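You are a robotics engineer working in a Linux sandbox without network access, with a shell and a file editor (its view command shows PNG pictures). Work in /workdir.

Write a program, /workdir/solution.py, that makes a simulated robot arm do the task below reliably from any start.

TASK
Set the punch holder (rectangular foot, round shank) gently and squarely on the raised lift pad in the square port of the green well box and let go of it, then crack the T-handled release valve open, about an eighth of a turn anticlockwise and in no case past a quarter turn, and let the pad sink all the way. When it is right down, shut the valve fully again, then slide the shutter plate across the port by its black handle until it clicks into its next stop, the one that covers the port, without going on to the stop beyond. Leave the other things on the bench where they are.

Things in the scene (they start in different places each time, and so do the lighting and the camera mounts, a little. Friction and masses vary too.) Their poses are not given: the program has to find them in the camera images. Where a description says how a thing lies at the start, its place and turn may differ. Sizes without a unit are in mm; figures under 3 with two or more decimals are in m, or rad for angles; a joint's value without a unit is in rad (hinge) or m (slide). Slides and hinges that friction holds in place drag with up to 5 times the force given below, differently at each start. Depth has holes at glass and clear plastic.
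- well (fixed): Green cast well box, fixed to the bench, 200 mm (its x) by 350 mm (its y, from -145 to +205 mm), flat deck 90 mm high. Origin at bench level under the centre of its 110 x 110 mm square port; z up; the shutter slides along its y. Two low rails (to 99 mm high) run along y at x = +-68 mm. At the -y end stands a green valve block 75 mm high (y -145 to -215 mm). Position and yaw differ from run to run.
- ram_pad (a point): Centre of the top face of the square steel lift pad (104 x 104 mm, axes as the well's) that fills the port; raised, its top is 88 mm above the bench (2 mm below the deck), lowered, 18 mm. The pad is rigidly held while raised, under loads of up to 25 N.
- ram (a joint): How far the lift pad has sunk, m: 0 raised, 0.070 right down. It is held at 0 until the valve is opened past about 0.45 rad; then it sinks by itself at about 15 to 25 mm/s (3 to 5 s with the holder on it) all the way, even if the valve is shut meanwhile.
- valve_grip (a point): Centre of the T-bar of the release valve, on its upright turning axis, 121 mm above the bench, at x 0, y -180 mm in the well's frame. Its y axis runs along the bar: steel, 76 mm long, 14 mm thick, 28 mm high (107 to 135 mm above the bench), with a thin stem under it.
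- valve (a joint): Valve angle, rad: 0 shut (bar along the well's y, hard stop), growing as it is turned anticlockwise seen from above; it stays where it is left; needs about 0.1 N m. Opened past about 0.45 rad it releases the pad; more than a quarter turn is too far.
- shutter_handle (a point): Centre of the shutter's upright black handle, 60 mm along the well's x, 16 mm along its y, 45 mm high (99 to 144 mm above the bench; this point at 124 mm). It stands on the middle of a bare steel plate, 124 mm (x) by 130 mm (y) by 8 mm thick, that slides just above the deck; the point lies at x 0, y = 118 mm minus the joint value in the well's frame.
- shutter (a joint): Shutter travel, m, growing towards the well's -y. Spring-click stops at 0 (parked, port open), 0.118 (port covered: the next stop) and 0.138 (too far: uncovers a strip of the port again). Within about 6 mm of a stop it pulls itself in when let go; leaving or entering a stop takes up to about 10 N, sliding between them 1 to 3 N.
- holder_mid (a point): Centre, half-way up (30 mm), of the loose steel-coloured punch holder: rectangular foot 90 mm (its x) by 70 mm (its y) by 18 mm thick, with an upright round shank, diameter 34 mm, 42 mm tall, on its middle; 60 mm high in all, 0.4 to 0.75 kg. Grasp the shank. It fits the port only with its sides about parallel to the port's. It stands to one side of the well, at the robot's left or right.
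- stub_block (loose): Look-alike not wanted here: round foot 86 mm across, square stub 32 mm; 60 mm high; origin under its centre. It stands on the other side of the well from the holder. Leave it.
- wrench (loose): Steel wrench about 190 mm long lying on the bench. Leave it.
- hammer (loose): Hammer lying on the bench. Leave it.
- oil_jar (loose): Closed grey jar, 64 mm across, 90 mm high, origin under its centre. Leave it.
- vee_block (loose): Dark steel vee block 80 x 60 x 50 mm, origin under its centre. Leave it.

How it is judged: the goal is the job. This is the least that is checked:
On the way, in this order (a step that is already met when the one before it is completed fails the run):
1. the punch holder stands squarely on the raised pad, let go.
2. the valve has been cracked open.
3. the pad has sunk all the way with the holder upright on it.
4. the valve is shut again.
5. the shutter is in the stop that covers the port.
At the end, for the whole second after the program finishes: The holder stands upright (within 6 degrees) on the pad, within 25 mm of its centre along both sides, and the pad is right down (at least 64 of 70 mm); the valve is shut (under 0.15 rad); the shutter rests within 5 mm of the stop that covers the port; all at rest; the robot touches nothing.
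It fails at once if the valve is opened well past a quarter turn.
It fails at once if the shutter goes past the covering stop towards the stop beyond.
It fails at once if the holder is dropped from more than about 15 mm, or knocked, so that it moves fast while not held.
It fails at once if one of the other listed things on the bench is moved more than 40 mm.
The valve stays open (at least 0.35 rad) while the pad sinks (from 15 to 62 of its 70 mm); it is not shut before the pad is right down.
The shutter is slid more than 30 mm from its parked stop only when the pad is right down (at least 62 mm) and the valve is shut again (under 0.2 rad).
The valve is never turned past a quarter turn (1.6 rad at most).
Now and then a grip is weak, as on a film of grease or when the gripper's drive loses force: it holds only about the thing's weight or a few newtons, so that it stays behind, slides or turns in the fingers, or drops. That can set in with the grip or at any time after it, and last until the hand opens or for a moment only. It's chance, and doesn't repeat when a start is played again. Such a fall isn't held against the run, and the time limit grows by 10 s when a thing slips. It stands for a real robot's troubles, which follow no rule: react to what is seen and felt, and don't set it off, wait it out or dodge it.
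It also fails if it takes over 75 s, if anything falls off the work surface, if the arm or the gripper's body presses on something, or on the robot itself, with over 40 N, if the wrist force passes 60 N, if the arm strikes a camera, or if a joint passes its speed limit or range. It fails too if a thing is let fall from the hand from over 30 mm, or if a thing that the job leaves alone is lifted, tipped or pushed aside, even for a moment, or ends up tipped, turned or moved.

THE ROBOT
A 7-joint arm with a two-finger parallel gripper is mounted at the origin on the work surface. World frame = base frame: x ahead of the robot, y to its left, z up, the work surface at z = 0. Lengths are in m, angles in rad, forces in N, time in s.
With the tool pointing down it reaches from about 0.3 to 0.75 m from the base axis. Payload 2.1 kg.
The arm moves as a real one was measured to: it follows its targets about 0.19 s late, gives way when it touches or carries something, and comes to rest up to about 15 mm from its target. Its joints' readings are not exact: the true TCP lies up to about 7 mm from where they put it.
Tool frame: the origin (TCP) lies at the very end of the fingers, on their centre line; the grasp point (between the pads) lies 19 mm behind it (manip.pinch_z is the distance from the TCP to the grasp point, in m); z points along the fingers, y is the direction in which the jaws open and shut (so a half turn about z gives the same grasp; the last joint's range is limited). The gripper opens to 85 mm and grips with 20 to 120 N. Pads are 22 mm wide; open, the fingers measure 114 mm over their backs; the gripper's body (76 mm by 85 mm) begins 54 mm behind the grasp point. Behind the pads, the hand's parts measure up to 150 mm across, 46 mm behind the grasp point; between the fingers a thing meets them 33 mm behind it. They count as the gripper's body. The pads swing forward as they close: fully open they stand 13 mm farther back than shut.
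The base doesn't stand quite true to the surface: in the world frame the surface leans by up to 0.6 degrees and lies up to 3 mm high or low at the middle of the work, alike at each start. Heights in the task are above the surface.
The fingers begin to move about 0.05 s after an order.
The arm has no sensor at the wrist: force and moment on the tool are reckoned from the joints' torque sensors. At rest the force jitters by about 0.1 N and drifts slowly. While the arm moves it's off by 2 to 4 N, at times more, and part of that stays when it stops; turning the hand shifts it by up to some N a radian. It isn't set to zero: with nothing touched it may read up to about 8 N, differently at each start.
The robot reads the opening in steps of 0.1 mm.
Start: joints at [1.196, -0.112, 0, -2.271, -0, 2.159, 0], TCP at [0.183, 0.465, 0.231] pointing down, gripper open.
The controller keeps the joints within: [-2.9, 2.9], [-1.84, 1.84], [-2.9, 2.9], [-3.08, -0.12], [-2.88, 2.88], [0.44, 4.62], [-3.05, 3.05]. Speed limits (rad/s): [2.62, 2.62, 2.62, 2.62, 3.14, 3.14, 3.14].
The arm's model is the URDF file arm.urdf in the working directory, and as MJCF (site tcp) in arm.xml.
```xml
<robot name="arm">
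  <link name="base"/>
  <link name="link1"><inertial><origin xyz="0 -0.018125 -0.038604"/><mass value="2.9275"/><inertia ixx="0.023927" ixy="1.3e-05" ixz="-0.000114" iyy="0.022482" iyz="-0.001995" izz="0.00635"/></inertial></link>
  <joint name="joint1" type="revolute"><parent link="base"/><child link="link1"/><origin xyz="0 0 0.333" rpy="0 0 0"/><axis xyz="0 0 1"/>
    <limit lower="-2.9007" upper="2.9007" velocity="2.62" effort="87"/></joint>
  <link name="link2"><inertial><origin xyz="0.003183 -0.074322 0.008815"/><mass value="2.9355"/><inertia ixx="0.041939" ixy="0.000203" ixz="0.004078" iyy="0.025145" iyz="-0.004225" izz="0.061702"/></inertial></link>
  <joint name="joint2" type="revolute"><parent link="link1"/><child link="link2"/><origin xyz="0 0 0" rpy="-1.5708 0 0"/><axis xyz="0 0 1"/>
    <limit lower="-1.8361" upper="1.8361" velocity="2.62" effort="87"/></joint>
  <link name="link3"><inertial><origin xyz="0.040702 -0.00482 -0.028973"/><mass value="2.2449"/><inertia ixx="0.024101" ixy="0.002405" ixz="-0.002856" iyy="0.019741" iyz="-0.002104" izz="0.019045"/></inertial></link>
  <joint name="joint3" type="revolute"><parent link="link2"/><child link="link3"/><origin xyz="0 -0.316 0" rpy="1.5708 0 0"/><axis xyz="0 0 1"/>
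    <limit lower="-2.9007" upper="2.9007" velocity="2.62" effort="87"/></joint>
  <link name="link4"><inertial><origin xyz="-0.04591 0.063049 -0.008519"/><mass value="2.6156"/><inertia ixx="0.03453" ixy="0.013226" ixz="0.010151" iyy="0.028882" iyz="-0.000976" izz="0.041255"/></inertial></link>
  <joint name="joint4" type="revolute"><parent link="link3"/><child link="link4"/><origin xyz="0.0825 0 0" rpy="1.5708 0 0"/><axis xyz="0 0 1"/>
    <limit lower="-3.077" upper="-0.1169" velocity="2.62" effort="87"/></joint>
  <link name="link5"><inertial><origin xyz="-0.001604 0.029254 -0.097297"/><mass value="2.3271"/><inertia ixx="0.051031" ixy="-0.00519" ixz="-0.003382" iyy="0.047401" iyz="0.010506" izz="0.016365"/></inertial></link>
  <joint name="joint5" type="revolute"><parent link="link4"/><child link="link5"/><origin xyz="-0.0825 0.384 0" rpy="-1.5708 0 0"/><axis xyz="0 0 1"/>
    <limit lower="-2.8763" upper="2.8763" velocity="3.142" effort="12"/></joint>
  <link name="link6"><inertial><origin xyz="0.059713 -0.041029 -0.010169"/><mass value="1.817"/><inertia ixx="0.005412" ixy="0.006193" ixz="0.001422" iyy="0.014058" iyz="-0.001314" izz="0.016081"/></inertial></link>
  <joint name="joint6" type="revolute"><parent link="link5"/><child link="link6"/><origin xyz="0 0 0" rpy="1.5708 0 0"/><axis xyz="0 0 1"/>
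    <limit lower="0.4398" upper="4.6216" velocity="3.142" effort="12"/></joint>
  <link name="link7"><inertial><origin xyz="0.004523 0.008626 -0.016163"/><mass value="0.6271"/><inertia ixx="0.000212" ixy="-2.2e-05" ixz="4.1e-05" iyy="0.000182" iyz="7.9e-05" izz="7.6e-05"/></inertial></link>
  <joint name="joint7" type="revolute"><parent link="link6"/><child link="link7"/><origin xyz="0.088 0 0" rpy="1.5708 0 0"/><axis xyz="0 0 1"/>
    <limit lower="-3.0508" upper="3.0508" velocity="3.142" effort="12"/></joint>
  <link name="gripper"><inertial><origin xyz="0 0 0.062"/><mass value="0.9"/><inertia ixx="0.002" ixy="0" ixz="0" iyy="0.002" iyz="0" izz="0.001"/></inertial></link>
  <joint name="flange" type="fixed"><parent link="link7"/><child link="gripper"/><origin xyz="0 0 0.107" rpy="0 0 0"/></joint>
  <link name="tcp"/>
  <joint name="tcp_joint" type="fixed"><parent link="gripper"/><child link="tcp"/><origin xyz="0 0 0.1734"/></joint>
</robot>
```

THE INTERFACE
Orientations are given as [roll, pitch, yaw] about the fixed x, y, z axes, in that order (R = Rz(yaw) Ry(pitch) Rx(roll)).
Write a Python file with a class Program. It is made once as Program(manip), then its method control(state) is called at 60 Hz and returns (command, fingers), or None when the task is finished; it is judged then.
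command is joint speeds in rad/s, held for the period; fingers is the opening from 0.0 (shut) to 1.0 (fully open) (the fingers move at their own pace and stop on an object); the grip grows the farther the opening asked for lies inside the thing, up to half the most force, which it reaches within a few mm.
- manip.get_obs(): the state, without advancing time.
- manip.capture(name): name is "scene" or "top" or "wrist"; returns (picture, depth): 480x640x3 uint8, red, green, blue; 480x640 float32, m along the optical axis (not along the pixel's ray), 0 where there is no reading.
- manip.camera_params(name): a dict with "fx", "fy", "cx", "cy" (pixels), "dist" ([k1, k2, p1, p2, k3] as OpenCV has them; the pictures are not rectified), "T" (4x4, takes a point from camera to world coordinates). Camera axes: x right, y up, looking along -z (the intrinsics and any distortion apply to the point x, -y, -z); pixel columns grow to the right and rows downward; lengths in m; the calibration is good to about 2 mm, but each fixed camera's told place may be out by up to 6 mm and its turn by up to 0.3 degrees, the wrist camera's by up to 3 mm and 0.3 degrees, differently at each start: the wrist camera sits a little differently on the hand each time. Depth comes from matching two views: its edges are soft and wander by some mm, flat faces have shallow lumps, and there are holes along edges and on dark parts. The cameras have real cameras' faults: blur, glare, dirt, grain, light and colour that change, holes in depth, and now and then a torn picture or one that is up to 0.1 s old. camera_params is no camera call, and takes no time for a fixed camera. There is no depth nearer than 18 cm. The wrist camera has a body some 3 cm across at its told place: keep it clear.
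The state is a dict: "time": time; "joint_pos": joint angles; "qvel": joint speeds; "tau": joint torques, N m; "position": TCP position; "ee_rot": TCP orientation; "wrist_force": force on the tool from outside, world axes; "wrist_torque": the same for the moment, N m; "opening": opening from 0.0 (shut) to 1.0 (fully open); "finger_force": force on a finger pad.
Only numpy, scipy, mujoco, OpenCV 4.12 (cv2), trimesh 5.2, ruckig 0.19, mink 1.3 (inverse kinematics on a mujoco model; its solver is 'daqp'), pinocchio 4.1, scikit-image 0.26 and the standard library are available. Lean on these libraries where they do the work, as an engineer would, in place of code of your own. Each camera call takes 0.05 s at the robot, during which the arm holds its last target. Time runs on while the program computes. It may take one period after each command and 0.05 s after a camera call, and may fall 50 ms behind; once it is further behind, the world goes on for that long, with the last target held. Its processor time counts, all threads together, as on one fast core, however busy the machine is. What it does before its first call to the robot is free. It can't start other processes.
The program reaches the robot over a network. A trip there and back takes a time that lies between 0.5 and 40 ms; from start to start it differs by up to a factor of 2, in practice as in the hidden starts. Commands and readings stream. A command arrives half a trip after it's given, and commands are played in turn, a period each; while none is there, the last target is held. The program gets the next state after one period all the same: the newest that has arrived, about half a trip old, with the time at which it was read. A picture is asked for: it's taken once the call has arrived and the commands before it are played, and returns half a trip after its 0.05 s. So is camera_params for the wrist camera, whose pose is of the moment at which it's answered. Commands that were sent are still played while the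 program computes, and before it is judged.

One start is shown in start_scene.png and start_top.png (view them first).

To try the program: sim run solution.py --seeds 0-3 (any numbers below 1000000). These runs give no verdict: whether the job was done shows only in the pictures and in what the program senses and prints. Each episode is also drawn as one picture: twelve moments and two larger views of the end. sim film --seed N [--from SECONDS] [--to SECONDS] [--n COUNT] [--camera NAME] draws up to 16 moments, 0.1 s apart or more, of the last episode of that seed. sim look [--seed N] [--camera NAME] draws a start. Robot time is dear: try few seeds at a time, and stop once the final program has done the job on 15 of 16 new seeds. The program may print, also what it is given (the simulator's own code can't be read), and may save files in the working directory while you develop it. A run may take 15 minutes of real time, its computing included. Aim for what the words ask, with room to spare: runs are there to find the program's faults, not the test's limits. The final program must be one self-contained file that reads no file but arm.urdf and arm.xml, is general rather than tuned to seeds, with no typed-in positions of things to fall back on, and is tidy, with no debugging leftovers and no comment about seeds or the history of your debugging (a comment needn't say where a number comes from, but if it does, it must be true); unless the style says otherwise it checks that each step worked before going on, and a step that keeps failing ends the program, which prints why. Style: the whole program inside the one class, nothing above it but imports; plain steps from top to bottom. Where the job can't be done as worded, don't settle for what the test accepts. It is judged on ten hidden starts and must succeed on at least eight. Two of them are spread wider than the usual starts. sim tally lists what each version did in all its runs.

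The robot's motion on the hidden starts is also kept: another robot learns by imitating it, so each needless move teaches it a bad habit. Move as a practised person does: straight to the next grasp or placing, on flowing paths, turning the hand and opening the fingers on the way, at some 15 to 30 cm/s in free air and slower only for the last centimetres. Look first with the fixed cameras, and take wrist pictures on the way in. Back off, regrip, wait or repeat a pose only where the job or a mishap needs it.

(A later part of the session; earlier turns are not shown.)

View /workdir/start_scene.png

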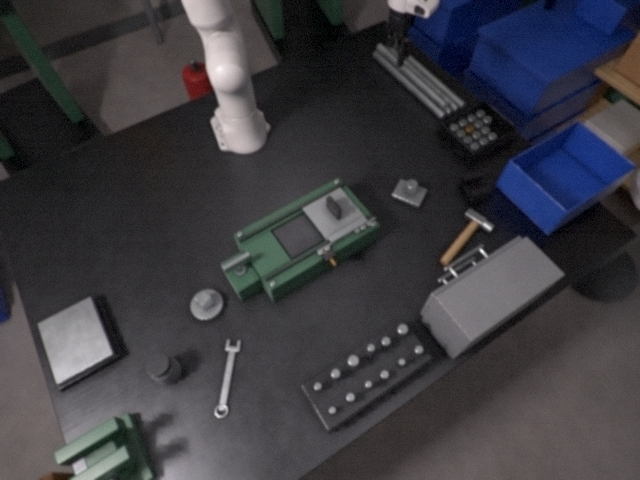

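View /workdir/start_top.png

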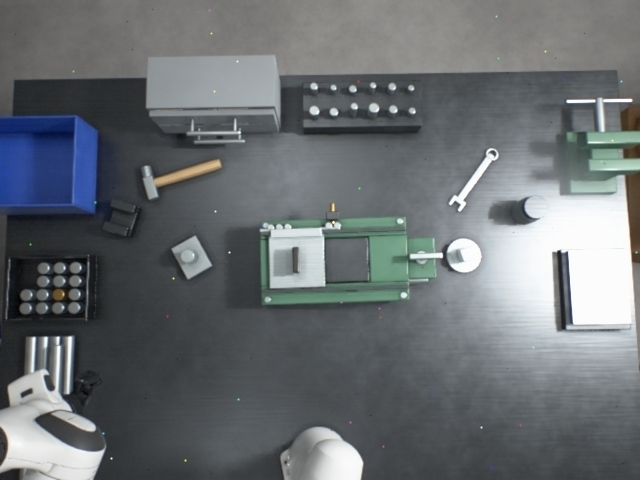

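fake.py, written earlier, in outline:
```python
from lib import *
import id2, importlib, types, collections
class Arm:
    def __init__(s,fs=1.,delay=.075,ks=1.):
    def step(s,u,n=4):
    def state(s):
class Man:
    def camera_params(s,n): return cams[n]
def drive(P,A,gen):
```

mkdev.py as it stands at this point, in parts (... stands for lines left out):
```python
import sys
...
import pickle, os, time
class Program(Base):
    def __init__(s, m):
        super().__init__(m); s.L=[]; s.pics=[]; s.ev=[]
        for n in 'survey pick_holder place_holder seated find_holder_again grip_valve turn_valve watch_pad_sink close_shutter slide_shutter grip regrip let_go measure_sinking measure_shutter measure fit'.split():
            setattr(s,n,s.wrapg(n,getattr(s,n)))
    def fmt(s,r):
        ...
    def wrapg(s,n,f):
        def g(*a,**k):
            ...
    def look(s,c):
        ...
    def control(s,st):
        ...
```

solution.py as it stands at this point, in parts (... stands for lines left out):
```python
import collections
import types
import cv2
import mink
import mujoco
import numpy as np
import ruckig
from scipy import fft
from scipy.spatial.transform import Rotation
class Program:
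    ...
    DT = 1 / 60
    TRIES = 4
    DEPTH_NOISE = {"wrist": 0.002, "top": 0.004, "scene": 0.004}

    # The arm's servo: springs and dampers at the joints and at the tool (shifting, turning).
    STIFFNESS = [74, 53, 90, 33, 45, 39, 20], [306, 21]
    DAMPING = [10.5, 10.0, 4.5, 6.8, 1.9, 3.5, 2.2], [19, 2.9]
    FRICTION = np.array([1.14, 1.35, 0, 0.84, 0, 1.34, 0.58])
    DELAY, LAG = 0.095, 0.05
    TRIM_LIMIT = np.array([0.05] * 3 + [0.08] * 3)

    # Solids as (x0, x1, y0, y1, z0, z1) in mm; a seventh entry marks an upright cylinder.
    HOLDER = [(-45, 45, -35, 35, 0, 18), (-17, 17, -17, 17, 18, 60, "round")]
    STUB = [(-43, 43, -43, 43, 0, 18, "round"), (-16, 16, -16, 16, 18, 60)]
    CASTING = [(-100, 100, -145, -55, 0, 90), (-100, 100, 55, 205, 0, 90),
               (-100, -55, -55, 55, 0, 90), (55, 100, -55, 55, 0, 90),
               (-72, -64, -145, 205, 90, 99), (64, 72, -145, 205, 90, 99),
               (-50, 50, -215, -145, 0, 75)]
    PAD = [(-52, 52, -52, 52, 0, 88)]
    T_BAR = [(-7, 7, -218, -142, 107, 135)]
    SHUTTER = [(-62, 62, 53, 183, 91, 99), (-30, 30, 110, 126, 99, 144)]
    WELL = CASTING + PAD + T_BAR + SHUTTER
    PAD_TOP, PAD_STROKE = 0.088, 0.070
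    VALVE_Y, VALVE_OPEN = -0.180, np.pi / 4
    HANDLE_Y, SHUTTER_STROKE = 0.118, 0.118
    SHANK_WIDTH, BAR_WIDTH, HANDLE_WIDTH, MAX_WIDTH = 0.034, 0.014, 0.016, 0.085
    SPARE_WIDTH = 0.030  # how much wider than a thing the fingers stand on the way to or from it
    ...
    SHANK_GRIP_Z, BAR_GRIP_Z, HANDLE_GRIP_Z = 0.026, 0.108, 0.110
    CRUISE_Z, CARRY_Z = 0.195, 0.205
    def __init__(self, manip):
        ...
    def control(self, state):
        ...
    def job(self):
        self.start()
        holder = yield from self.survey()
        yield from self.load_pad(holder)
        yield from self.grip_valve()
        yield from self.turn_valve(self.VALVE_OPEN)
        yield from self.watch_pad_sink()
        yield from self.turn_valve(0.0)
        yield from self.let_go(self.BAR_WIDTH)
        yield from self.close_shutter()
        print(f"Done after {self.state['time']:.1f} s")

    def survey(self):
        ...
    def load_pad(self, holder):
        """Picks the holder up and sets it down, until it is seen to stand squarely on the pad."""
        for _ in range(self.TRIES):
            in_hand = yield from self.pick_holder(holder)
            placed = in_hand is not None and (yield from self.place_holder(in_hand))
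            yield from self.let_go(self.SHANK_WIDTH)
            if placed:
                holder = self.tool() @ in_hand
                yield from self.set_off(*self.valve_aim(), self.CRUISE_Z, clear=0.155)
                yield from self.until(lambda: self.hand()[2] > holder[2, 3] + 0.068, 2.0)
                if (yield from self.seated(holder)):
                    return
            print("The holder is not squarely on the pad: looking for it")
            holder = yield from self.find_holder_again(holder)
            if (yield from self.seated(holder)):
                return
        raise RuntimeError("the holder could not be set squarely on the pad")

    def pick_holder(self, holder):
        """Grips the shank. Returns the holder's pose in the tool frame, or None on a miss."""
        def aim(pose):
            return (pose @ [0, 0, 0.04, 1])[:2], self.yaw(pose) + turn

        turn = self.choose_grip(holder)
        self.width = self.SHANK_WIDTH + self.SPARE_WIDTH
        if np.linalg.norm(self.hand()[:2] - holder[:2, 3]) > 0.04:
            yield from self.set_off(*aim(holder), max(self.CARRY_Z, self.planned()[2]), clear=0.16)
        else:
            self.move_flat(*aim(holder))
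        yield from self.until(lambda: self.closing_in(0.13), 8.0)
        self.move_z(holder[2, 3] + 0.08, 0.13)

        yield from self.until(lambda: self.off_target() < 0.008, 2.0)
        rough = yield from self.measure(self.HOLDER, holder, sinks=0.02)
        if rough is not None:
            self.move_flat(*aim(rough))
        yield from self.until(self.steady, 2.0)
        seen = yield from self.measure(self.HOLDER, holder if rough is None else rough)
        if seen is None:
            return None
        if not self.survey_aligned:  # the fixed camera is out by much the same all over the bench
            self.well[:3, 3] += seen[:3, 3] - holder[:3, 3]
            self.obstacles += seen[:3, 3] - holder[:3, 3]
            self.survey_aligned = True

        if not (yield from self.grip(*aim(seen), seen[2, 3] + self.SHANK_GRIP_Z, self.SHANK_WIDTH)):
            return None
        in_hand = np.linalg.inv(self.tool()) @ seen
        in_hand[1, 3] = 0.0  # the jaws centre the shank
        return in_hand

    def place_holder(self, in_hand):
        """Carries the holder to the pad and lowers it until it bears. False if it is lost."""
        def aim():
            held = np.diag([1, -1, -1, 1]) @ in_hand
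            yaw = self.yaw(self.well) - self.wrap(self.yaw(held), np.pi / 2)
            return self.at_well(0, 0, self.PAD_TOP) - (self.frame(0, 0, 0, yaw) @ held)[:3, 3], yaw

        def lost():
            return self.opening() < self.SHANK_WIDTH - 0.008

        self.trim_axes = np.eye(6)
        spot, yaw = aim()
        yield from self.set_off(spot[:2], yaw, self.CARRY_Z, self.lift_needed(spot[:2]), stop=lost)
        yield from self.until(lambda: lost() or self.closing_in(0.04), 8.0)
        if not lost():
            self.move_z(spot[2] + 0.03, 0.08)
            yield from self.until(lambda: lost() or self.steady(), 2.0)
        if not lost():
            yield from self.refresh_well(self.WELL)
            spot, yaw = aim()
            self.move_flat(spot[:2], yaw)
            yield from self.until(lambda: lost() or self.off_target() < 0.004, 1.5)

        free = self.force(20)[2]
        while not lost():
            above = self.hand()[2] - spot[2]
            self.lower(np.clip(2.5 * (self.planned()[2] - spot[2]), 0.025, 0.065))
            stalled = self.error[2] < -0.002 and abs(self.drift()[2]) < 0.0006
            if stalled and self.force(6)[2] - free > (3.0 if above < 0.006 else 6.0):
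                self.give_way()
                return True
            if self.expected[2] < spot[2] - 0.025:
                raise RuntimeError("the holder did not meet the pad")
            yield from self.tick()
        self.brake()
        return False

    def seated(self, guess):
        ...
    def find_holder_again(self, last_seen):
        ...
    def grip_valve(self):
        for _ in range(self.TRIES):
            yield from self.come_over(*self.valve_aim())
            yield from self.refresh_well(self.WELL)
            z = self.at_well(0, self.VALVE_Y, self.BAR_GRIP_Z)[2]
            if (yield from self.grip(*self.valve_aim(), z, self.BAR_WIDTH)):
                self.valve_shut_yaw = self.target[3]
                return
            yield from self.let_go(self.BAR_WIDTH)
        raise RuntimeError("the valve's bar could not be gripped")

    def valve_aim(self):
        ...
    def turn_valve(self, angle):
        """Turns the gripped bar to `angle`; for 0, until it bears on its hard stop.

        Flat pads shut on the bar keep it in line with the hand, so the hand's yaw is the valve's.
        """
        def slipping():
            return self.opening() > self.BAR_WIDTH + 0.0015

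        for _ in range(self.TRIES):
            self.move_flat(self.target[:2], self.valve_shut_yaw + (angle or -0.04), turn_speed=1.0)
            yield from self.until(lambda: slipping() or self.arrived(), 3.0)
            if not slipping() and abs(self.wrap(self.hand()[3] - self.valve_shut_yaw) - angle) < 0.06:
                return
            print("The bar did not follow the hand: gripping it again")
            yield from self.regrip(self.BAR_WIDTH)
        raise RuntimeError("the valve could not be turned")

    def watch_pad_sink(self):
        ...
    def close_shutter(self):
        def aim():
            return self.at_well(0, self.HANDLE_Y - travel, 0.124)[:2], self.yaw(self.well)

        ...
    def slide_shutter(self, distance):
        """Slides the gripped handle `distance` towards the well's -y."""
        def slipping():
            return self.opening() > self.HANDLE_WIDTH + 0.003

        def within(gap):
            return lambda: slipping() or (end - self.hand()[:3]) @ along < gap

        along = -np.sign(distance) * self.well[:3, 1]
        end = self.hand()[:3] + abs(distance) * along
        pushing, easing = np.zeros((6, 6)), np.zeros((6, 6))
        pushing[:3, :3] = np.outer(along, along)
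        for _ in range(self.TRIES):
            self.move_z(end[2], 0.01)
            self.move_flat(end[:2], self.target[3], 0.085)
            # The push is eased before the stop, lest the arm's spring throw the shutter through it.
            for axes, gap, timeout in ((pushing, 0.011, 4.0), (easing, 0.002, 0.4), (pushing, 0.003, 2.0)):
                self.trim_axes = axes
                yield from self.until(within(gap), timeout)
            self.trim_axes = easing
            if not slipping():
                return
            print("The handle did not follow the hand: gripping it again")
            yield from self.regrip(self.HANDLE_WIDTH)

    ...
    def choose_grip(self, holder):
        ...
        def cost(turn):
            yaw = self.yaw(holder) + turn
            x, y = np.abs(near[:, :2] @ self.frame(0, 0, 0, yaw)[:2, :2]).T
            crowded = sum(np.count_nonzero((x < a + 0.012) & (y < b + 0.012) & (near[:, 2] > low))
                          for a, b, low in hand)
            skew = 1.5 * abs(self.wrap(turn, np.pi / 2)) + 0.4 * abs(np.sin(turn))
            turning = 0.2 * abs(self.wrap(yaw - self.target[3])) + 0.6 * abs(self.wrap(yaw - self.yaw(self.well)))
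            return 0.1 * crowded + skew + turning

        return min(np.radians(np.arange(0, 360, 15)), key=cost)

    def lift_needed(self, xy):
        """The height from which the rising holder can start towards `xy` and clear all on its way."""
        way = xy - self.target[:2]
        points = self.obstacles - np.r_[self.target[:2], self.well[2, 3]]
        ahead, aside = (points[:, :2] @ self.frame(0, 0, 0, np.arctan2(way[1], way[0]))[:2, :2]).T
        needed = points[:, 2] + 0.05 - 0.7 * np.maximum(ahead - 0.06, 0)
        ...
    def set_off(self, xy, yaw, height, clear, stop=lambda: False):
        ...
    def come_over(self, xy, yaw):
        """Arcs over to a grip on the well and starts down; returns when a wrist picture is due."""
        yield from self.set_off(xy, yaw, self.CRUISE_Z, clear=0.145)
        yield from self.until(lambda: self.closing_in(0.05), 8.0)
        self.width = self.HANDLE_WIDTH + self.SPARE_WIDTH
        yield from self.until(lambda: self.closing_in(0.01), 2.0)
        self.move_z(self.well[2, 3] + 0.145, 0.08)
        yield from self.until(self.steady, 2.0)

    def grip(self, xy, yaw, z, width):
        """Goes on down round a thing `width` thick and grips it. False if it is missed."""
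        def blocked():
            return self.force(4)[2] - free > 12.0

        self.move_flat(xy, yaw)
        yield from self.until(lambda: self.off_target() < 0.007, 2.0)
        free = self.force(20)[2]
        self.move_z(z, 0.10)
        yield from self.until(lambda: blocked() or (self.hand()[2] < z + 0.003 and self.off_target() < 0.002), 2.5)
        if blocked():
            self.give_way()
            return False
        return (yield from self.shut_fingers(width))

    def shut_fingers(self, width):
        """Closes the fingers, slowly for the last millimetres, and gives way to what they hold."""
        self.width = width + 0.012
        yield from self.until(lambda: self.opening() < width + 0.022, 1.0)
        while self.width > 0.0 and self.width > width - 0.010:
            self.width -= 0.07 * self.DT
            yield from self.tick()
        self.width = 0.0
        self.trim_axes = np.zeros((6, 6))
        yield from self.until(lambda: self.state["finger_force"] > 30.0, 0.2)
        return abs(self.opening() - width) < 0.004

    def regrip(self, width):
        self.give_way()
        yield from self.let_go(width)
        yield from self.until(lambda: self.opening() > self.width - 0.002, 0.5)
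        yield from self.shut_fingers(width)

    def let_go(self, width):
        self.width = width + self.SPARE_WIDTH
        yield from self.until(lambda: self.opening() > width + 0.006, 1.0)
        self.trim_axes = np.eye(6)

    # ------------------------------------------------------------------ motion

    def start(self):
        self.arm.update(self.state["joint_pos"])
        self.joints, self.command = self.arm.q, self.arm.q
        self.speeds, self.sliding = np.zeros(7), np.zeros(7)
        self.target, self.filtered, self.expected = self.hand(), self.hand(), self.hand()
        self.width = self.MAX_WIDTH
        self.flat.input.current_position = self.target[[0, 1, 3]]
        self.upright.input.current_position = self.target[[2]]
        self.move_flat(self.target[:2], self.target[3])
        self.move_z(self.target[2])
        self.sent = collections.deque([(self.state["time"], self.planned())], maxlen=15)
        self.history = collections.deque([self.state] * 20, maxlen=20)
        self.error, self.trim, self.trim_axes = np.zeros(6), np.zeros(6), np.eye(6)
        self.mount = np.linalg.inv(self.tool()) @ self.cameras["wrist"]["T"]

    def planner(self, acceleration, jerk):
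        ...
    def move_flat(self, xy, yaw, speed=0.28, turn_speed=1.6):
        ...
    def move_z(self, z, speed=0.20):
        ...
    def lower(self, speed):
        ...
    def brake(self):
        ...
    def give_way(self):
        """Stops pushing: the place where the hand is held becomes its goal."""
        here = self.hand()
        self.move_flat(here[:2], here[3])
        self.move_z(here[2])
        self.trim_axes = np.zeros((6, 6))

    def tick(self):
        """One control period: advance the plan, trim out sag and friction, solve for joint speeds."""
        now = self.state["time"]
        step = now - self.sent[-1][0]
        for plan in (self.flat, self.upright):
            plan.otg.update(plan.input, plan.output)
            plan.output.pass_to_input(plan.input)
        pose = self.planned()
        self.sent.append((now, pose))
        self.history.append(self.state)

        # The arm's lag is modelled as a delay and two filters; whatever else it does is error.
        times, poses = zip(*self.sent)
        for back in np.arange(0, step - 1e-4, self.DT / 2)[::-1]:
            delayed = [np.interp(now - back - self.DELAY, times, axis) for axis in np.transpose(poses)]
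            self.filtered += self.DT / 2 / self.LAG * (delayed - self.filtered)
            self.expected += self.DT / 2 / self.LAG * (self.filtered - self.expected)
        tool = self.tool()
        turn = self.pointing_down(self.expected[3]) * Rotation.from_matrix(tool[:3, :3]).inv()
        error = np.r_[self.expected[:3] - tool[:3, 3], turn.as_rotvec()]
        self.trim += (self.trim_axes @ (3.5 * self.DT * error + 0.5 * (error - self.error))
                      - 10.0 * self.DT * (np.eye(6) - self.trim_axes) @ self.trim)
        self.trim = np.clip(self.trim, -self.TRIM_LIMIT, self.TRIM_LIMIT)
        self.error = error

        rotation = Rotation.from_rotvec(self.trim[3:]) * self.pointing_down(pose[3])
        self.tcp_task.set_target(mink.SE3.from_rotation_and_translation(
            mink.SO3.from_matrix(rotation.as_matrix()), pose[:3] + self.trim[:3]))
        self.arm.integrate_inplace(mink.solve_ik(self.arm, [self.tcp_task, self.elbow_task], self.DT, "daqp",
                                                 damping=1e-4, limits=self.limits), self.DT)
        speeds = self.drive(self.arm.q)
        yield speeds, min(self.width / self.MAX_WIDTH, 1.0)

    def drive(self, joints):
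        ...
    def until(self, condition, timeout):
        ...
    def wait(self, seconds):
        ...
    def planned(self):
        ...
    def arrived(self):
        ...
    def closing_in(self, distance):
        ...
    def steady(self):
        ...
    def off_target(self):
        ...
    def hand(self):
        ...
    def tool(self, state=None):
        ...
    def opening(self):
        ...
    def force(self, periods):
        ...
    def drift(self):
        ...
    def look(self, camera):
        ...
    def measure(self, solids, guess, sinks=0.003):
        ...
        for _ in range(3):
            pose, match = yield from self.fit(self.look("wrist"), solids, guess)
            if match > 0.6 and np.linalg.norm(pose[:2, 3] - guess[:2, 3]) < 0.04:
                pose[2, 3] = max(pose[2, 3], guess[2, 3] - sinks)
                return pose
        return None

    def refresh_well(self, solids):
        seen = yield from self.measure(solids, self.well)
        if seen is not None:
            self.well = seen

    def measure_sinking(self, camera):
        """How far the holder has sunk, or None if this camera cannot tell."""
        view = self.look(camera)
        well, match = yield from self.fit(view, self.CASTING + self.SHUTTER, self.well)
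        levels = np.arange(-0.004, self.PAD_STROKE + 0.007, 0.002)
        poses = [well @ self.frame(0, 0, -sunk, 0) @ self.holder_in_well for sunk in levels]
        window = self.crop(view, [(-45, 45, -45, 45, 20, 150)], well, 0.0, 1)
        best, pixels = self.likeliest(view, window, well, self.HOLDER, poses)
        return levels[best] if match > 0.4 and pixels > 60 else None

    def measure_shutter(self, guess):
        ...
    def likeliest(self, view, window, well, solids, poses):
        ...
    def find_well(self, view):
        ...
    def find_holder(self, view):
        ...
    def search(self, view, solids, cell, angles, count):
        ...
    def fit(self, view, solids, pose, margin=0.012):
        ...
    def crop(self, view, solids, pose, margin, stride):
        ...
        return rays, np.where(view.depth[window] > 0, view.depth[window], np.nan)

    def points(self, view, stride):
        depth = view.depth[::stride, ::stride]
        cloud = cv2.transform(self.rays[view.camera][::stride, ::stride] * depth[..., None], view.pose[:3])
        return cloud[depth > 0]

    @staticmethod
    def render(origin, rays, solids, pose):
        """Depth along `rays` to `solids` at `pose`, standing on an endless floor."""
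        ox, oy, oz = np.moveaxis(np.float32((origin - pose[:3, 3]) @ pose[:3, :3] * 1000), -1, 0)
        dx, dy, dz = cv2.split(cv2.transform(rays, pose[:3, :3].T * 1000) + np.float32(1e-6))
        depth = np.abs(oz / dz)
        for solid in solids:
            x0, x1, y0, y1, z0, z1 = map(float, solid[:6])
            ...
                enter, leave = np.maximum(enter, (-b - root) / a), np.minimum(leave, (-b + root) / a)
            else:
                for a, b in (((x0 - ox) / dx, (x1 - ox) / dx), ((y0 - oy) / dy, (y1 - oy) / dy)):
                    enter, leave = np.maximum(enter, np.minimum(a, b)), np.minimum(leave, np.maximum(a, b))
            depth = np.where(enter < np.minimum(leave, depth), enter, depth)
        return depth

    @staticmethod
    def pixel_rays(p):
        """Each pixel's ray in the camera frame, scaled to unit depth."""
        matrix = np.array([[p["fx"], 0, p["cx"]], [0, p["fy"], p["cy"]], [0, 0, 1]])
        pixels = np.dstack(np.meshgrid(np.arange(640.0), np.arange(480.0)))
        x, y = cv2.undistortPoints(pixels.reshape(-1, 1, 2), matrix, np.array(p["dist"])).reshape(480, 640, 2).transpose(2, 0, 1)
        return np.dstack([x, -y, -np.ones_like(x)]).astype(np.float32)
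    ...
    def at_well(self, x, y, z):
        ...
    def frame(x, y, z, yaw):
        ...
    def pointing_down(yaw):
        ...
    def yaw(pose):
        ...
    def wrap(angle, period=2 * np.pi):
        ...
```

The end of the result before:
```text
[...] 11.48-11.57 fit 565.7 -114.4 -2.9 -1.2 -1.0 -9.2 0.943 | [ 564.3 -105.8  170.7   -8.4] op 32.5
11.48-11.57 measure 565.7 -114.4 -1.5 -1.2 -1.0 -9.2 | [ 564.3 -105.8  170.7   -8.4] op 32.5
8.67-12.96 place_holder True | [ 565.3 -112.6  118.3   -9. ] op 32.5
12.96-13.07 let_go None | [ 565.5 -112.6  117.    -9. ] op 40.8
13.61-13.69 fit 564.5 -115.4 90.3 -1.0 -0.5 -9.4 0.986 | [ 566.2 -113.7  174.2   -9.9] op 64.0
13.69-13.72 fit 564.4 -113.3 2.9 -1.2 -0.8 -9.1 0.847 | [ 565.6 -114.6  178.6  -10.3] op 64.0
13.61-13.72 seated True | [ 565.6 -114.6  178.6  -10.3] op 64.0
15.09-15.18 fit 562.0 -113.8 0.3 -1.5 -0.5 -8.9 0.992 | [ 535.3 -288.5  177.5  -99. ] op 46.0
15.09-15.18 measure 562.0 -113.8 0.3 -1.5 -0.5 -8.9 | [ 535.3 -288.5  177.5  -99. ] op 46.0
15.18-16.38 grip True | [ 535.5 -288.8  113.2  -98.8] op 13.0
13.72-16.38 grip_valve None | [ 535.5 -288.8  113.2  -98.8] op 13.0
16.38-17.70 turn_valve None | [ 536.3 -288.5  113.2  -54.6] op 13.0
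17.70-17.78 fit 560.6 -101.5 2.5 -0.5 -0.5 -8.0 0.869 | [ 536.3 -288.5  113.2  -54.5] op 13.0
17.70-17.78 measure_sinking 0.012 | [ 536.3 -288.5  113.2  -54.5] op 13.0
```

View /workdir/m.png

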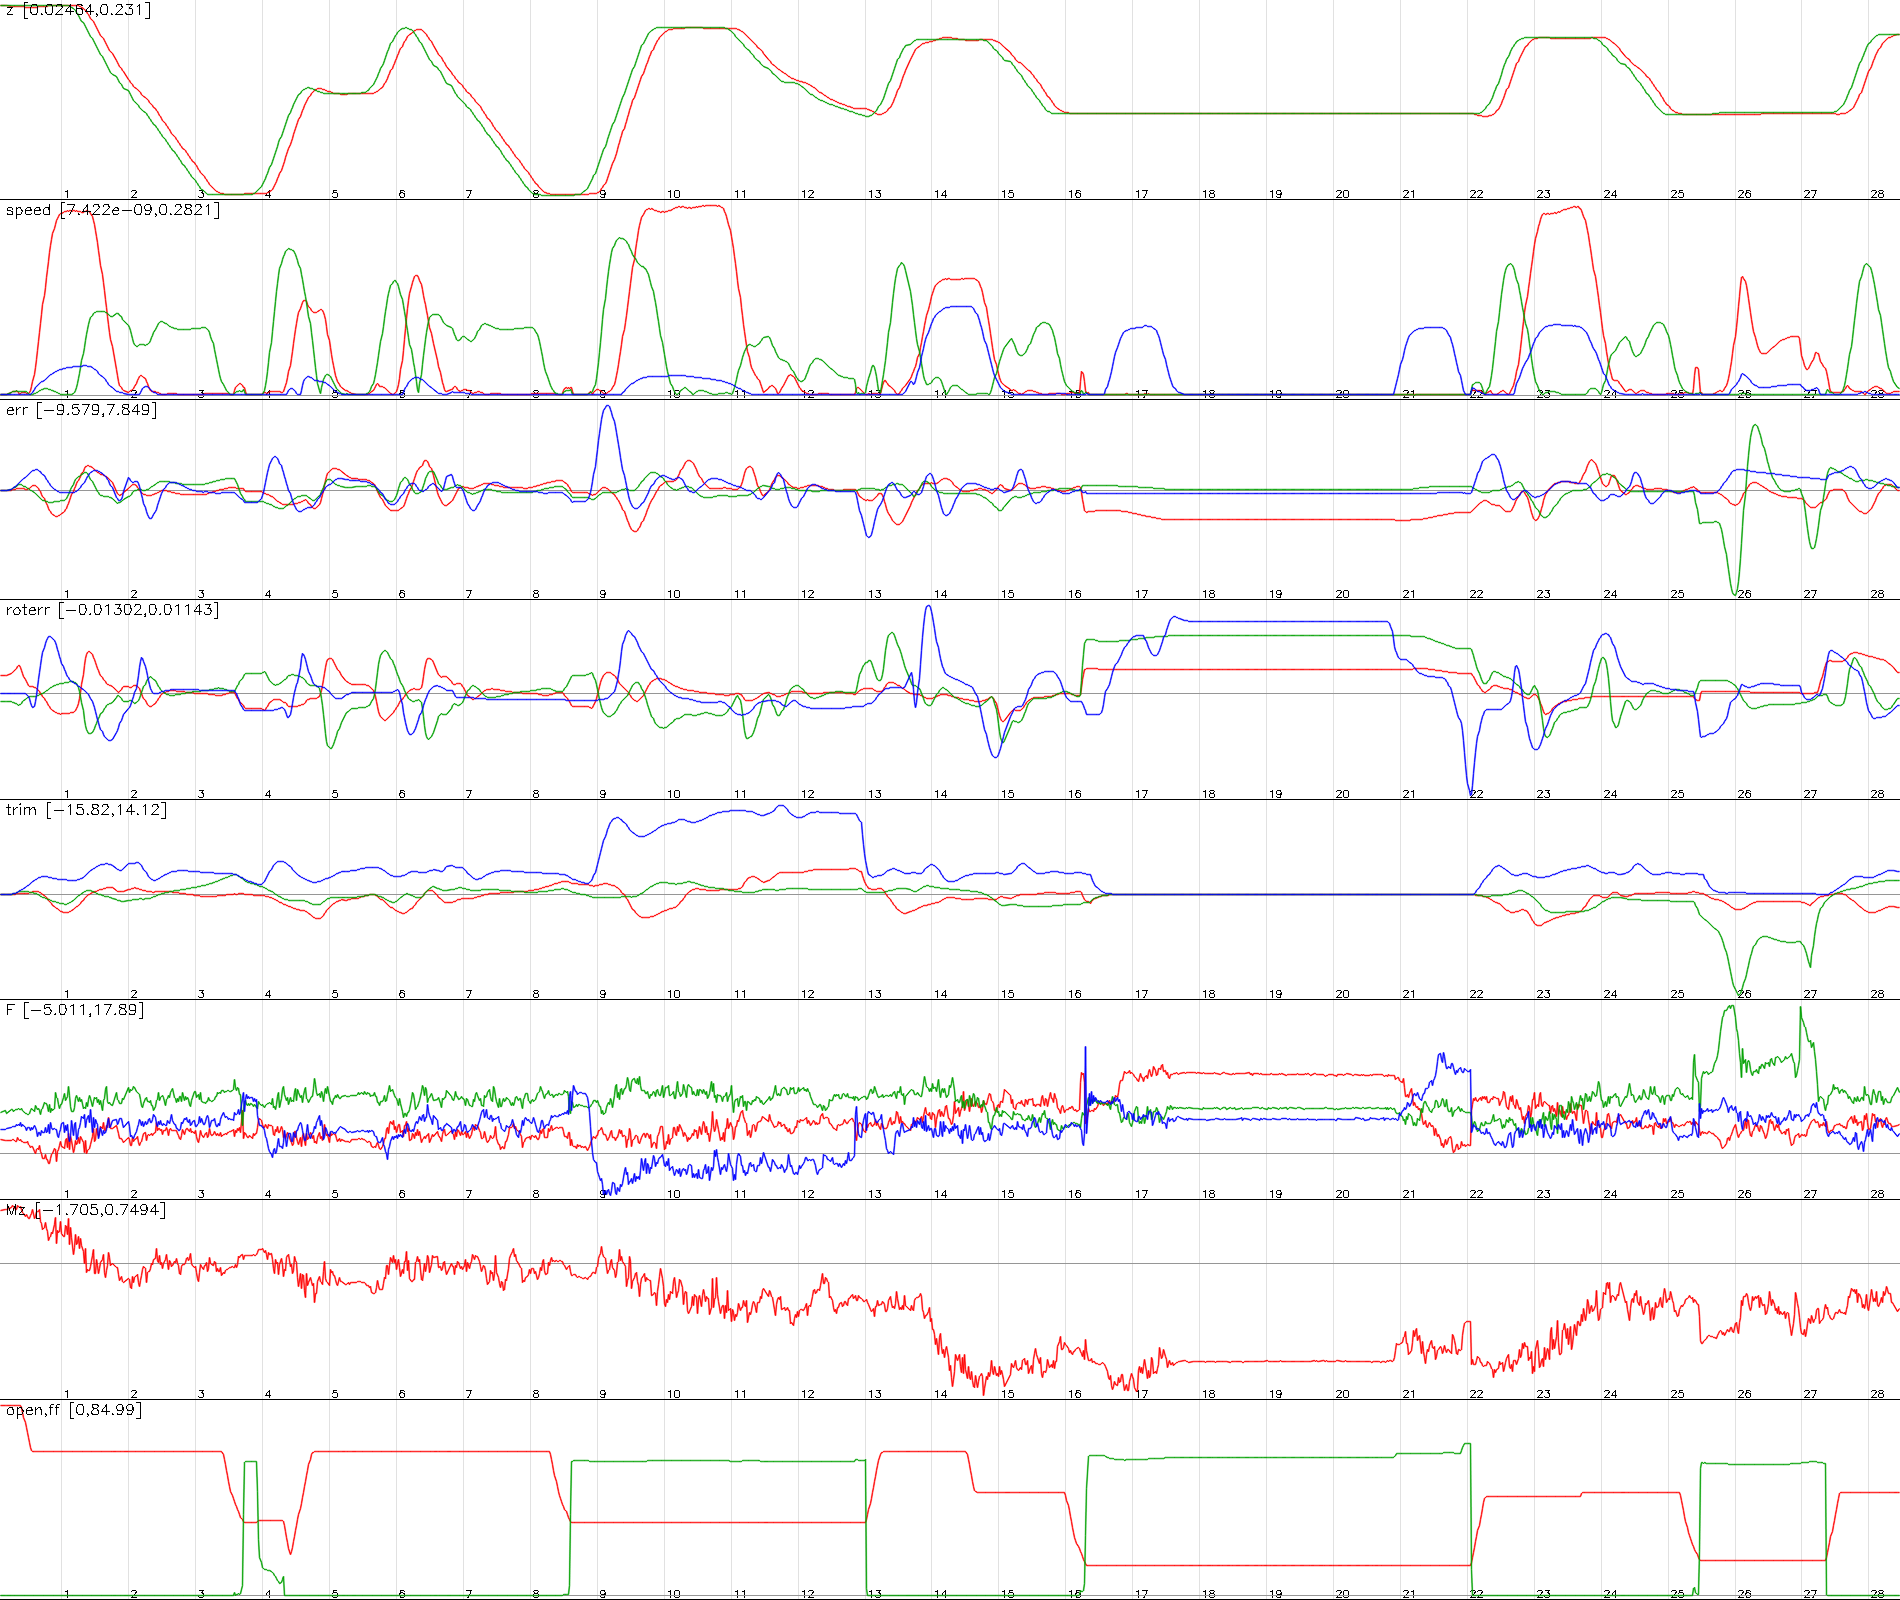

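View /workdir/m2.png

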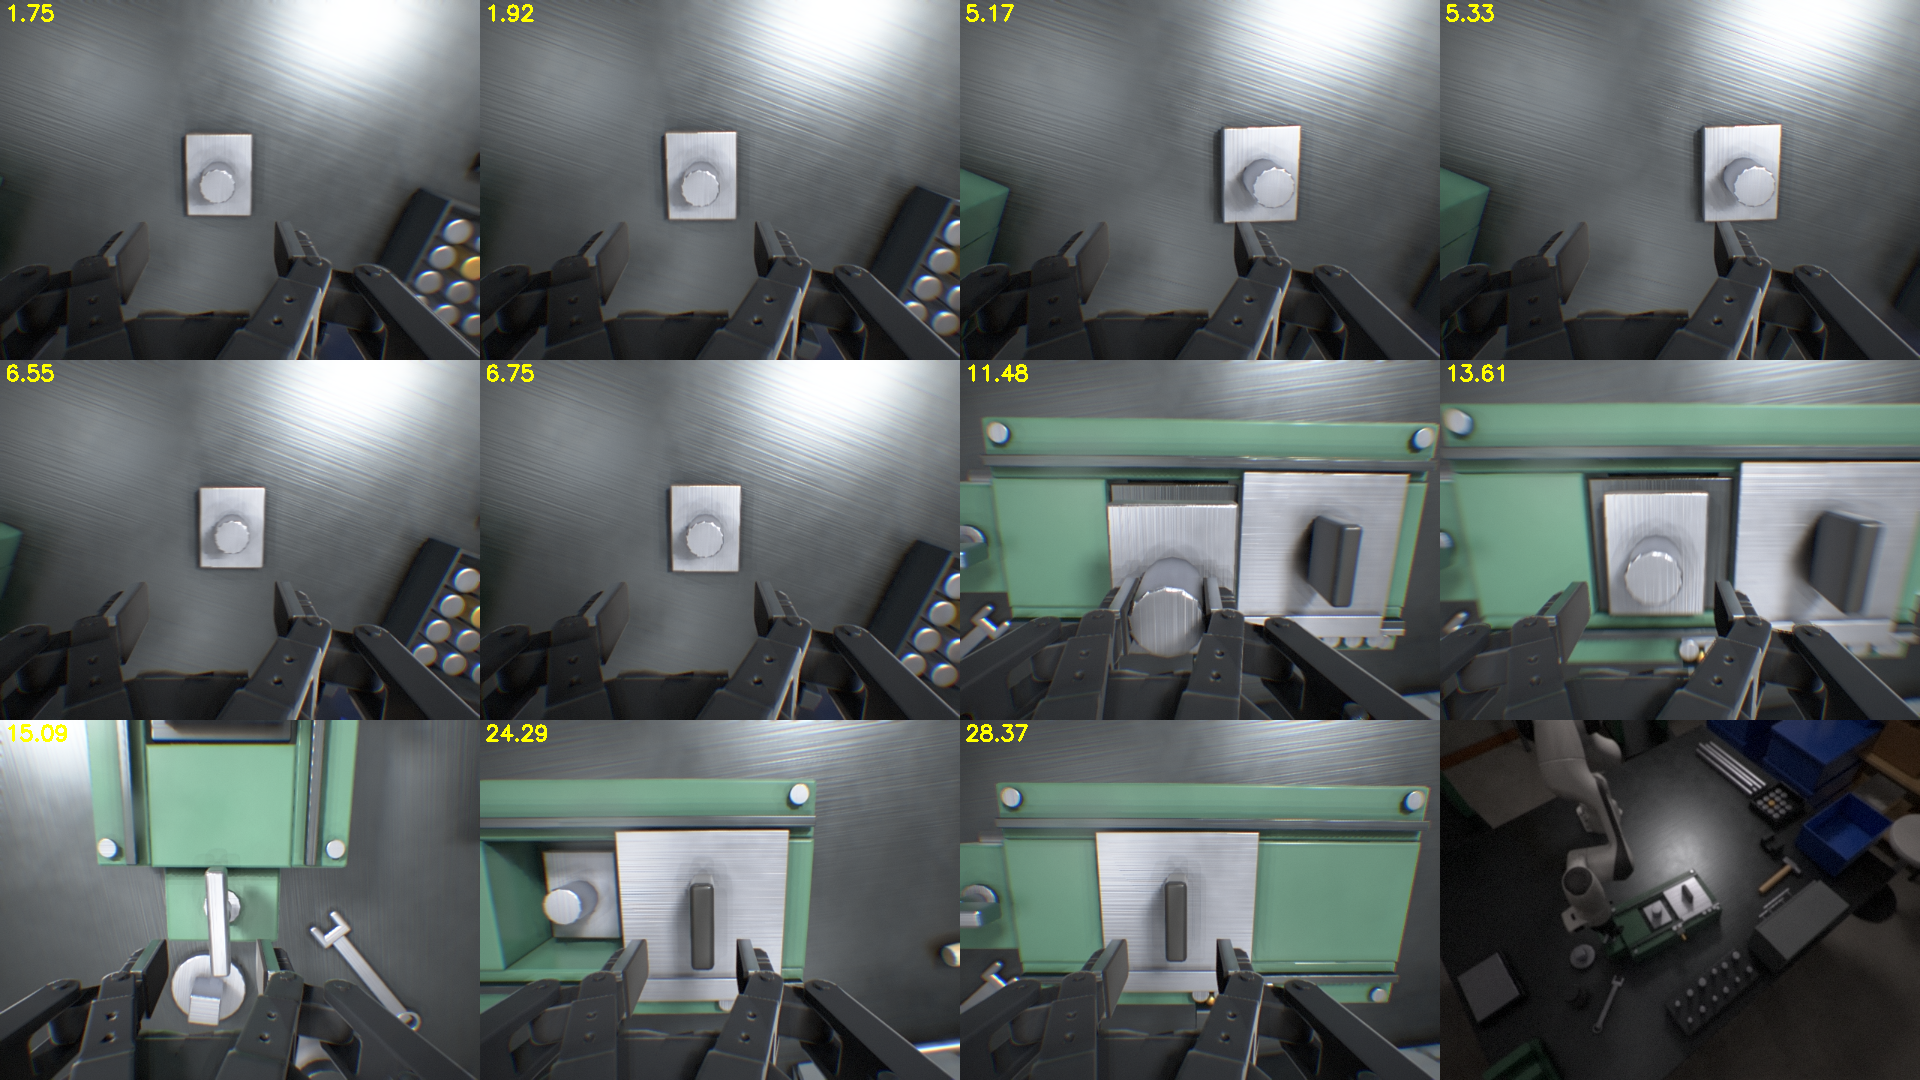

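```bash
cd /workdir; cat > e7.py <<'E'
exec(open('ed.py').read())
rep('''        yield from self.grip_valve()
        yield from self.turn_valve(self.VALVE_OPEN)
        yield from self.watch_pad_sink()
''','''        yield from self.grip_valve(0.0)
        yield from self.turn_valve(self.VALVE_OPEN)
        yield from self.await_pad()
''')
a=s.index('        if np.linalg.norm(self.hand()[:2] - holder[:2, 3]) > 0.04'); b=s.index('        seen = yield from self.measure(self.HOLDER')
s=s[:a]+'''        needed = max(self.height_needed(holder[:2, 3]), holder[2, 3] - self.well[2, 3] + 0.12)
        spare = max(self.planned()[2] - self.well[2, 3] - needed, 0.0)
        yield from self.set_off(*aim(holder), needed + spare, clear=needed - 0.015)
        yield from self.until(lambda: self.closing_in(min(0.02 + 2 * spare, 0.12)), 8.0)
        self.move_z(holder[2, 3] + 0.075, 0.15)

        yield from self.until(lambda: self.off_target() < 0.008, 2.0)
        rough = yield from self.measure(self.HOLDER, holder, sinks=0.025)
        if rough is not None:
            self.move_flat(*aim(rough))
        yield from self.until(lambda: self.steady() and self.hand()[2] < holder[2, 3] + 0.13, 2.0)
'''+s[b:]
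rep('''self.CARRY_Z, self.lift_needed(spot[:2]), stop=lost)''','''self.CARRY_Z, clear, stop=lost)''')
rep('''        spot, yaw = aim()
        yield from self.set_off''','''        spot, yaw = aim()
        clear = np.clip(self.height_needed(spot[:2], climb=0.7), self.hand()[2] - self.well[2, 3] + 0.05, 0.17)
        yield from self.set_off''')
body('lift_needed','''
    def height_needed(self, xy, climb=0.0):
        """The height from which the hand, rising `climb` per metre, clears all on its way to `xy`."""
        start = self.planned()[:2]
        way = xy - start
        ahead, aside = ((self.obstacles[:, :2] - start) @ self.frame(0, 0, 0, np.arctan2(way[1], way[0]))[:2, :2]).T
        on_way = (ahead > 0) & (ahead < np.linalg.norm(way) + 0.04) & (np.abs(aside) < 0.08)
        needed = self.obstacles[:, 2] - self.well[2, 3] + 0.05 - climb * np.maximum(ahead - 0.06, 0)
        return needed[on_way].max(initial=0.0)
''')
body('grip_valve','''
    def grip_valve(self, angle):
        """Grips the T-bar, which stands at about `angle`."""
        for _ in range(self.TRIES):
            yield from self.come_over(*self.valve_aim(angle))
            yield from self.refresh_well()
            z = self.at_well(0, self.VALVE_Y, self.BAR_GRIP_Z)[2]
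            if (yield from self.grip(*self.valve_aim(angle), z, self.BAR_WIDTH)):
                self.valve_shut_yaw = self.target[3] - angle
                return
            yield from self.let_go(self.BAR_WIDTH)
        raise RuntimeError("the valve's bar could not be gripped")
''')
body('valve_aim','''
    def valve_aim(self, angle):
        return self.at_well(0, self.VALVE_Y, 0.121)[:2], self.heading() - np.pi / 2 + angle
''')
rep('self.valve_aim(), self.CRUISE_Z','self.valve_aim(0.0), self.CRUISE_Z')
rep('self.refresh_well(self.WELL)','self.refresh_well()')
rep('''refresh_well(self, solids):
        seen = yield from self.measure(solids,''','''refresh_well(self):
        seen = yield from self.measure(self.WELL,''')
body('watch_pad_sink','''
    def await_pad(self):
        """Waits, hand on the valve, for the pad to sink; goes to look if the arm hides the port."""
        if (yield from self.watch_pad(("scene", "top"), 7.0)):
            return
        print("The fixed cameras do not show the pad down: looking into the port")
        yield from self.let_go(self.BAR_WIDTH)
        yield from self.set_off(self.at_well(0, 0, 0)[:2], self.heading(), self.CRUISE_Z, clear=0.145)
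        yield from self.until(self.arrived, 4.0)
        if not (yield from self.watch_pad(("wrist",), 3.0)):
            raise RuntimeError("the pad has not sunk all the way")
        yield from self.grip_valve(self.VALVE_OPEN)

    def watch_pad(self, cameras, timeout):
        """Whether the holder is seen to reach the bottom of the port and stay there."""
        end, down_since = self.state["time"] + timeout, None
        while self.state["time"] < end:
            for camera in cameras:
                sunk = yield from self.measure_sinking(camera)
                if sunk is not None:
                    down = sunk > self.PAD_STROKE - 0.005
                    down_since = (down_since or self.state["time"]) if down else None
                    if down and self.state["time"] > down_since + 0.45:
                        return True
                    break
            yield from self.wait(0.05)
        return False
''')
rep('well, 0.0, 1)\n        best, pixels','well, 0.0, 4 if camera == "wrist" else 1)\n        best, pixels')
rep('yaw = self.yaw(self.well) - self.wrap(self.yaw(held)','yaw = self.heading() - self.wrap(self.yaw(held)')
rep('0.124)[:2], self.yaw(self.well)','0.124)[:2], self.heading()')
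rep('self.wrap(yaw - self.yaw(self.well))','self.wrap(yaw - self.heading())')
rep('''    @staticmethod
    def frame''','''    def heading(self):
        """The hand's yaw with the jaws along the well and the camera on the robot's side."""
        return self.wrap(self.yaw(self.well), np.pi)

    @staticmethod
    def frame''')
rep('self.move_z(self.well[2, 3] + 0.145, 0.08)','self.move_z(self.well[2, 3] + 0.145, 0.11)')
rep('self.move_z(z, 0.10)','self.move_z(z, 0.11)')
body('shut_fingers','''
    def shut_fingers(self, width):
        """Closes the fingers, slowly at the last, until they hold something `width` thick firmly."""
        for _ in range(self.TRIES):
            self.width = width + 0.012
            yield from self.until(lambda: self.opening() < width + 0.022, 1.0)
            while self.width > width - 0.008:
                self.width -= 0.07 * self.DT
                yield from self.tick()
            self.width, self.trim_axes = 0.0, self.NO_AXES
            yield from self.until(lambda: self.state["finger_force"] > 30.0, 0.3)
            if self.opening() < width - 0.004:
                break
            if self.state["finger_force"] > 30.0:
                yield from self.until(lambda: self.opening() < width + 0.001, 0.3)
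                return self.opening() < width + 0.004
            print("The grip is weak: gripping again")
            yield from self.let_go(width)
        return False
''')
body('regrip','''
    def regrip(self, width):
        """Opens the fingers and shuts them again where the hand is, which brings the grip back in line."""
        self.give_way()
        yield from self.let_go(width)
        yield from self.until(self.arrived, 1.0)
        yield from self.shut_fingers(width)
''')
rep('''        pushing, easing = np.zeros((6, 6)), np.zeros((6, 6))
        pushing[:3, :3] = np.outer(along, along)
''','''        pushing = np.pad(np.outer(along, along), (0, 3))
''')
rep('(easing, 0.002','(self.NO_AXES, 0.002');rep('self.trim_axes = easing','self.trim_axes = self.NO_AXES')
rep('self.trim_axes = np.zeros((6, 6))','self.trim_axes = self.NO_AXES');rep('self.trim_axes = np.eye(6)','self.trim_axes = self.ALL_AXES')
rep('np.zeros(6), np.zeros(6), np.eye(6)','np.zeros(6), np.zeros(6), self.ALL_AXES');rep('(np.eye(6) - self.trim_axes)','(self.ALL_AXES - self.trim_axes)')
rep('''    TRIM_LIMIT = np.array([0.05] * 3 + [0.08] * 3)
''','''
    # Pose errors are trimmed out along chosen axes only; along the others the arm gives way.
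    ALL_AXES, NO_AXES = np.eye(6), np.zeros((6, 6))
    TRIM_LIMIT = np.array([0.05] * 3 + [0.08] * 3)
''')
save()
E
python e7.py; cat > fuzz.py <<'E'
from fake import *
import solution
P=solution.Program(Man()); A=Arm(); P.state=A.state(); P.start(); rng=np.random.default_rng(0); err=0;N=150000
for k in range(N):
    r=rng.random()
    if r<.25: P.move_flat(rng.uniform([.3,-.4],[.7,.4]),rng.uniform(-1.8,1))
    elif r<.6: P.move_flat(P.target[:2]+rng.normal(size=2)*10**rng.uniform(-5,-2),P.target[3]+rng.normal()*10**rng.uniform(-5,-1.5))
    elif r<.7: P.move_flat(P.target[:2],P.target[3]+rng.choice([-.8,0,.8]),turn_speed=1.)
    elif r<.8: P.brake()
    elif r<.9: P.move_flat(P.target[:2]+rng.normal(size=2)*.05,P.target[3],.085)
    if rng.random()<.1: P.lower(rng.uniform(.02,.06))
    else: P.move_z(rng.uniform(0,.2),rng.choice([.01,.08,.11,.15,.2]))
    try:
        for i in range(rng.choice([1,5,20,60,200])):
            for p in (P.flat,P.upright): res=p.otg.update(p.input,p.output); assert int(res.value)>=0,res; p.output.pass_to_input(p.input)
    except Exception as e:
        err+=1
        if err<3: print(type(e).__mro__,str(e)[:600])
print(err,N)
E
time python fuzz.py
sed -i 's/watch_pad_sink/await_pad/' mkdev.py
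cat > inj.py <<'E'
    def likeliest(s,*a):
        r=Base.likeliest(s,*a); s.ev.append('%.2f-0 px %s %.0f'%(s.state['time'],a[0].camera,r[1])); return r
    def inject(s,st,r):
        if r is None: return r
        if not hasattr(s,'mode'):
            s.mode=0
            while True:
                try: os.mkdir('data/slot%d'%s.mode); break
                except FileExistsError: s.mode+=1
            s.done=set(); s.force_open=None; print('mode',s.mode)
        if getattr(s,'well',None) is None: return r
        p=np.linalg.inv(s.well)@np.r_[st['position'],1]; op=s.opening(); t=st['time']; m=s.mode%4
        if s.force_open:
            if s.width>0.01 or t>s.force_open[0]: s.force_open=None
            else: return r[0],s.force_open[1]/.085
        def once(k,c,dur,w):
            if c and k not in s.done and s.width==0 and st['finger_force']>30: s.done.add(k); s.force_open=(t+dur,w); print('inject',k,t,p[:3].round(3))
        d=np.hypot(p[0],p[1])
        once('holder',.03<op<.036 and p[2]>.1 and [d<.33,d<.15,d<.06,d<.01 and p[2]<.15][m],.25,.038)
        if hasattr(s,'valve_shut_yaw'):
            a=s.wrap(s.hand()[3]-s.valve_shut_yaw)
            once('valve',op<.014 and [a>.2,a>.6,t>0 and a<.4 and st['qvel'][6]>.3,False][m],3,.03)
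            once('shutter',.014<op<.017 and p[1]>-.05 and p[1]<[.116,.07,.025,.012][m],3,.04)
        return r
E
python mkdev.py inj.py; rm data/r18* data/r24*; sim run dev.py --seeds 12-15
```

```text
(<class 'ruckig.RuckigError'>, <class 'Exception'>, <class 'BaseException'>, <class 'object'>) 
[ruckig] error in step 2 in dof: 2 for t sync: 0.000000 input: 
inp.synchronization = Synchronization.Phase
inp.current_position = [0.4656990074276549, -0.3663973793470104, 0.3518428708912562]
inp.current_velocity = [-3.469446951953614e-18, 6.245004513516506e-17, 2.220446049250313e-16]
inp.current_acceleration = [0, 0, 0]
inp.target_position = [0.4656990074276549, -0.3663973793470104, 0.3518428708912567]
inp.target_velocity = [0, 0, 0]
inp.target_acceleration = [0, 0, 0]
inp.max_velocity = [0.1979898987322333, 0.1979898987322333, 1.6]
inp.max_acceleration = [0.7, 0.7, 5]
inp.max_jerk = [5, 5,
(<class 'ruckig.RuckigError'>, <class 'Exception'>, <class 'BaseException'>, <class 'object'>) 
[ruckig] error in step 2 in dof: 2 for t sync: 0.000000 input: 
inp.synchronization = Synchronization.Phase
inp.current_position = [0.6305291037172885, -0.1350511178985827, -1.317281404728704]
inp.current_velocity = [-2.081668171172169e-17, -2.081668171172169e-17, 4.163336342344337e-16]
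inp.current_acceleration = [0, 0, 0]
inp.target_position = [0.6305291037172885, -0.1350511178985827, -1.317281404728703]
inp.target_velocity = [0, 0, 0]
inp.target_acceleration = [0, 0, 0]
inp.max_velocity = [0.1979898987322333, 0.1979898987322333, 1.6]
inp.max_acceleration = [0.7, 0.7, 5]
inp.max_jerk = [5, 5
169 150000
seed 12: ran (37.11 s, 0.16 s of it while the program computed)
  peaks (forces smoothed over 0.04 s; joint_speed as a share of its limit): {'wrist_N': 11.3, 'joint_speed': 0.41}
  printed:
    mode 0
    inject holder 7.275 [ 0.07  -0.319  0.199]
    The holder is not squarely on the pad: looking for it
    inject valve 20.75 [-0.001 -0.18   0.108]
    The bar did not follow the hand: gripping it again
    inject shutter 31.6417 [-0.     0.116  0.11 ]
    The handle did not follow the hand: gripping it again
    Done after 35.8 s
    placed 3.8 -1.0 87.4 0.1 0.3 -0.2
    data/r4358.pkl
seed 13: ran (26.55 s, 0.16 s of it while the program computed)
  peaks (forces smoothed over 0.04 s; joint_speed as a share of its limit): {'wrist_N': 10.34, 'joint_speed': 0.41}
  printed:
    mode 2
    inject holder 5.8917 [-0.02   0.052  0.205]
    The holder is not squarely on the pad: looking for it
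    inject valve 15.075 [-0.003 -0.18   0.108]
    The bar did not follow the hand: gripping it again
    inject shutter 22.3 [0.001 0.024 0.11 ]
    The handle did not follow the hand: gripping it again
    Done after 25.2 s
    placed 0.6 -3.9 87.3 0.3 0.3 5.0
    data/r4357.pkl
seed 14: ran (26.53 s, 0.15 s of it while the program computed)
  peaks (forces smoothed over 0.04 s; joint_speed as a share of its limit): {'wrist_N': 12.74, 'joint_speed': 0.39}
  printed:
    mode 3
    inject holder 9.3583 [-0.    -0.003  0.15 ]
    inject shutter 23.5167 [0.001 0.012 0.109]
    The handle did not follow the hand: gripping it again
    Done after 25.2 s
    placed 0.5 2.5 87.4 0.1 0.1 0.8
    data/r4360.pkl
seed 15: ran (33.53 s, 0.25 s of it while the program computed)
  peaks (forces smoothed over 0.04 s; joint_speed as a share of its limit): {'wrist_N': 10.34, 'joint_speed': 0.41}
  printed:
    mode 1
    inject holder 8.4833 [-0.004 -0.146  0.204]
    The holder is not squarely on the pad: looking for it
    inject valve 19.9 [ 0.001 -0.179  0.108]
    The bar did not follow the hand: gripping it again
    inject shutter 28.5583 [-0.     0.069  0.11 ]
    The handle did not follow the hand: gripping it again
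    Done after 32.1 s
    placed 5.4 -2.4 87.4 -0.1 -0.1 -179.9
    data/r4359.pkl
seed 12 drawn, picture: /workdir/pics/film_24_12.png
seed 13 drawn, picture: /workdir/pics/film_24_13.png
seed 14 drawn, picture: /workdir/pics/film_24_14.png
seed 15 drawn, picture: /workdir/pics/film_24_15.png
4 run

real	0m39.929s
user	0m40.109s
sys	0m0.320s
```

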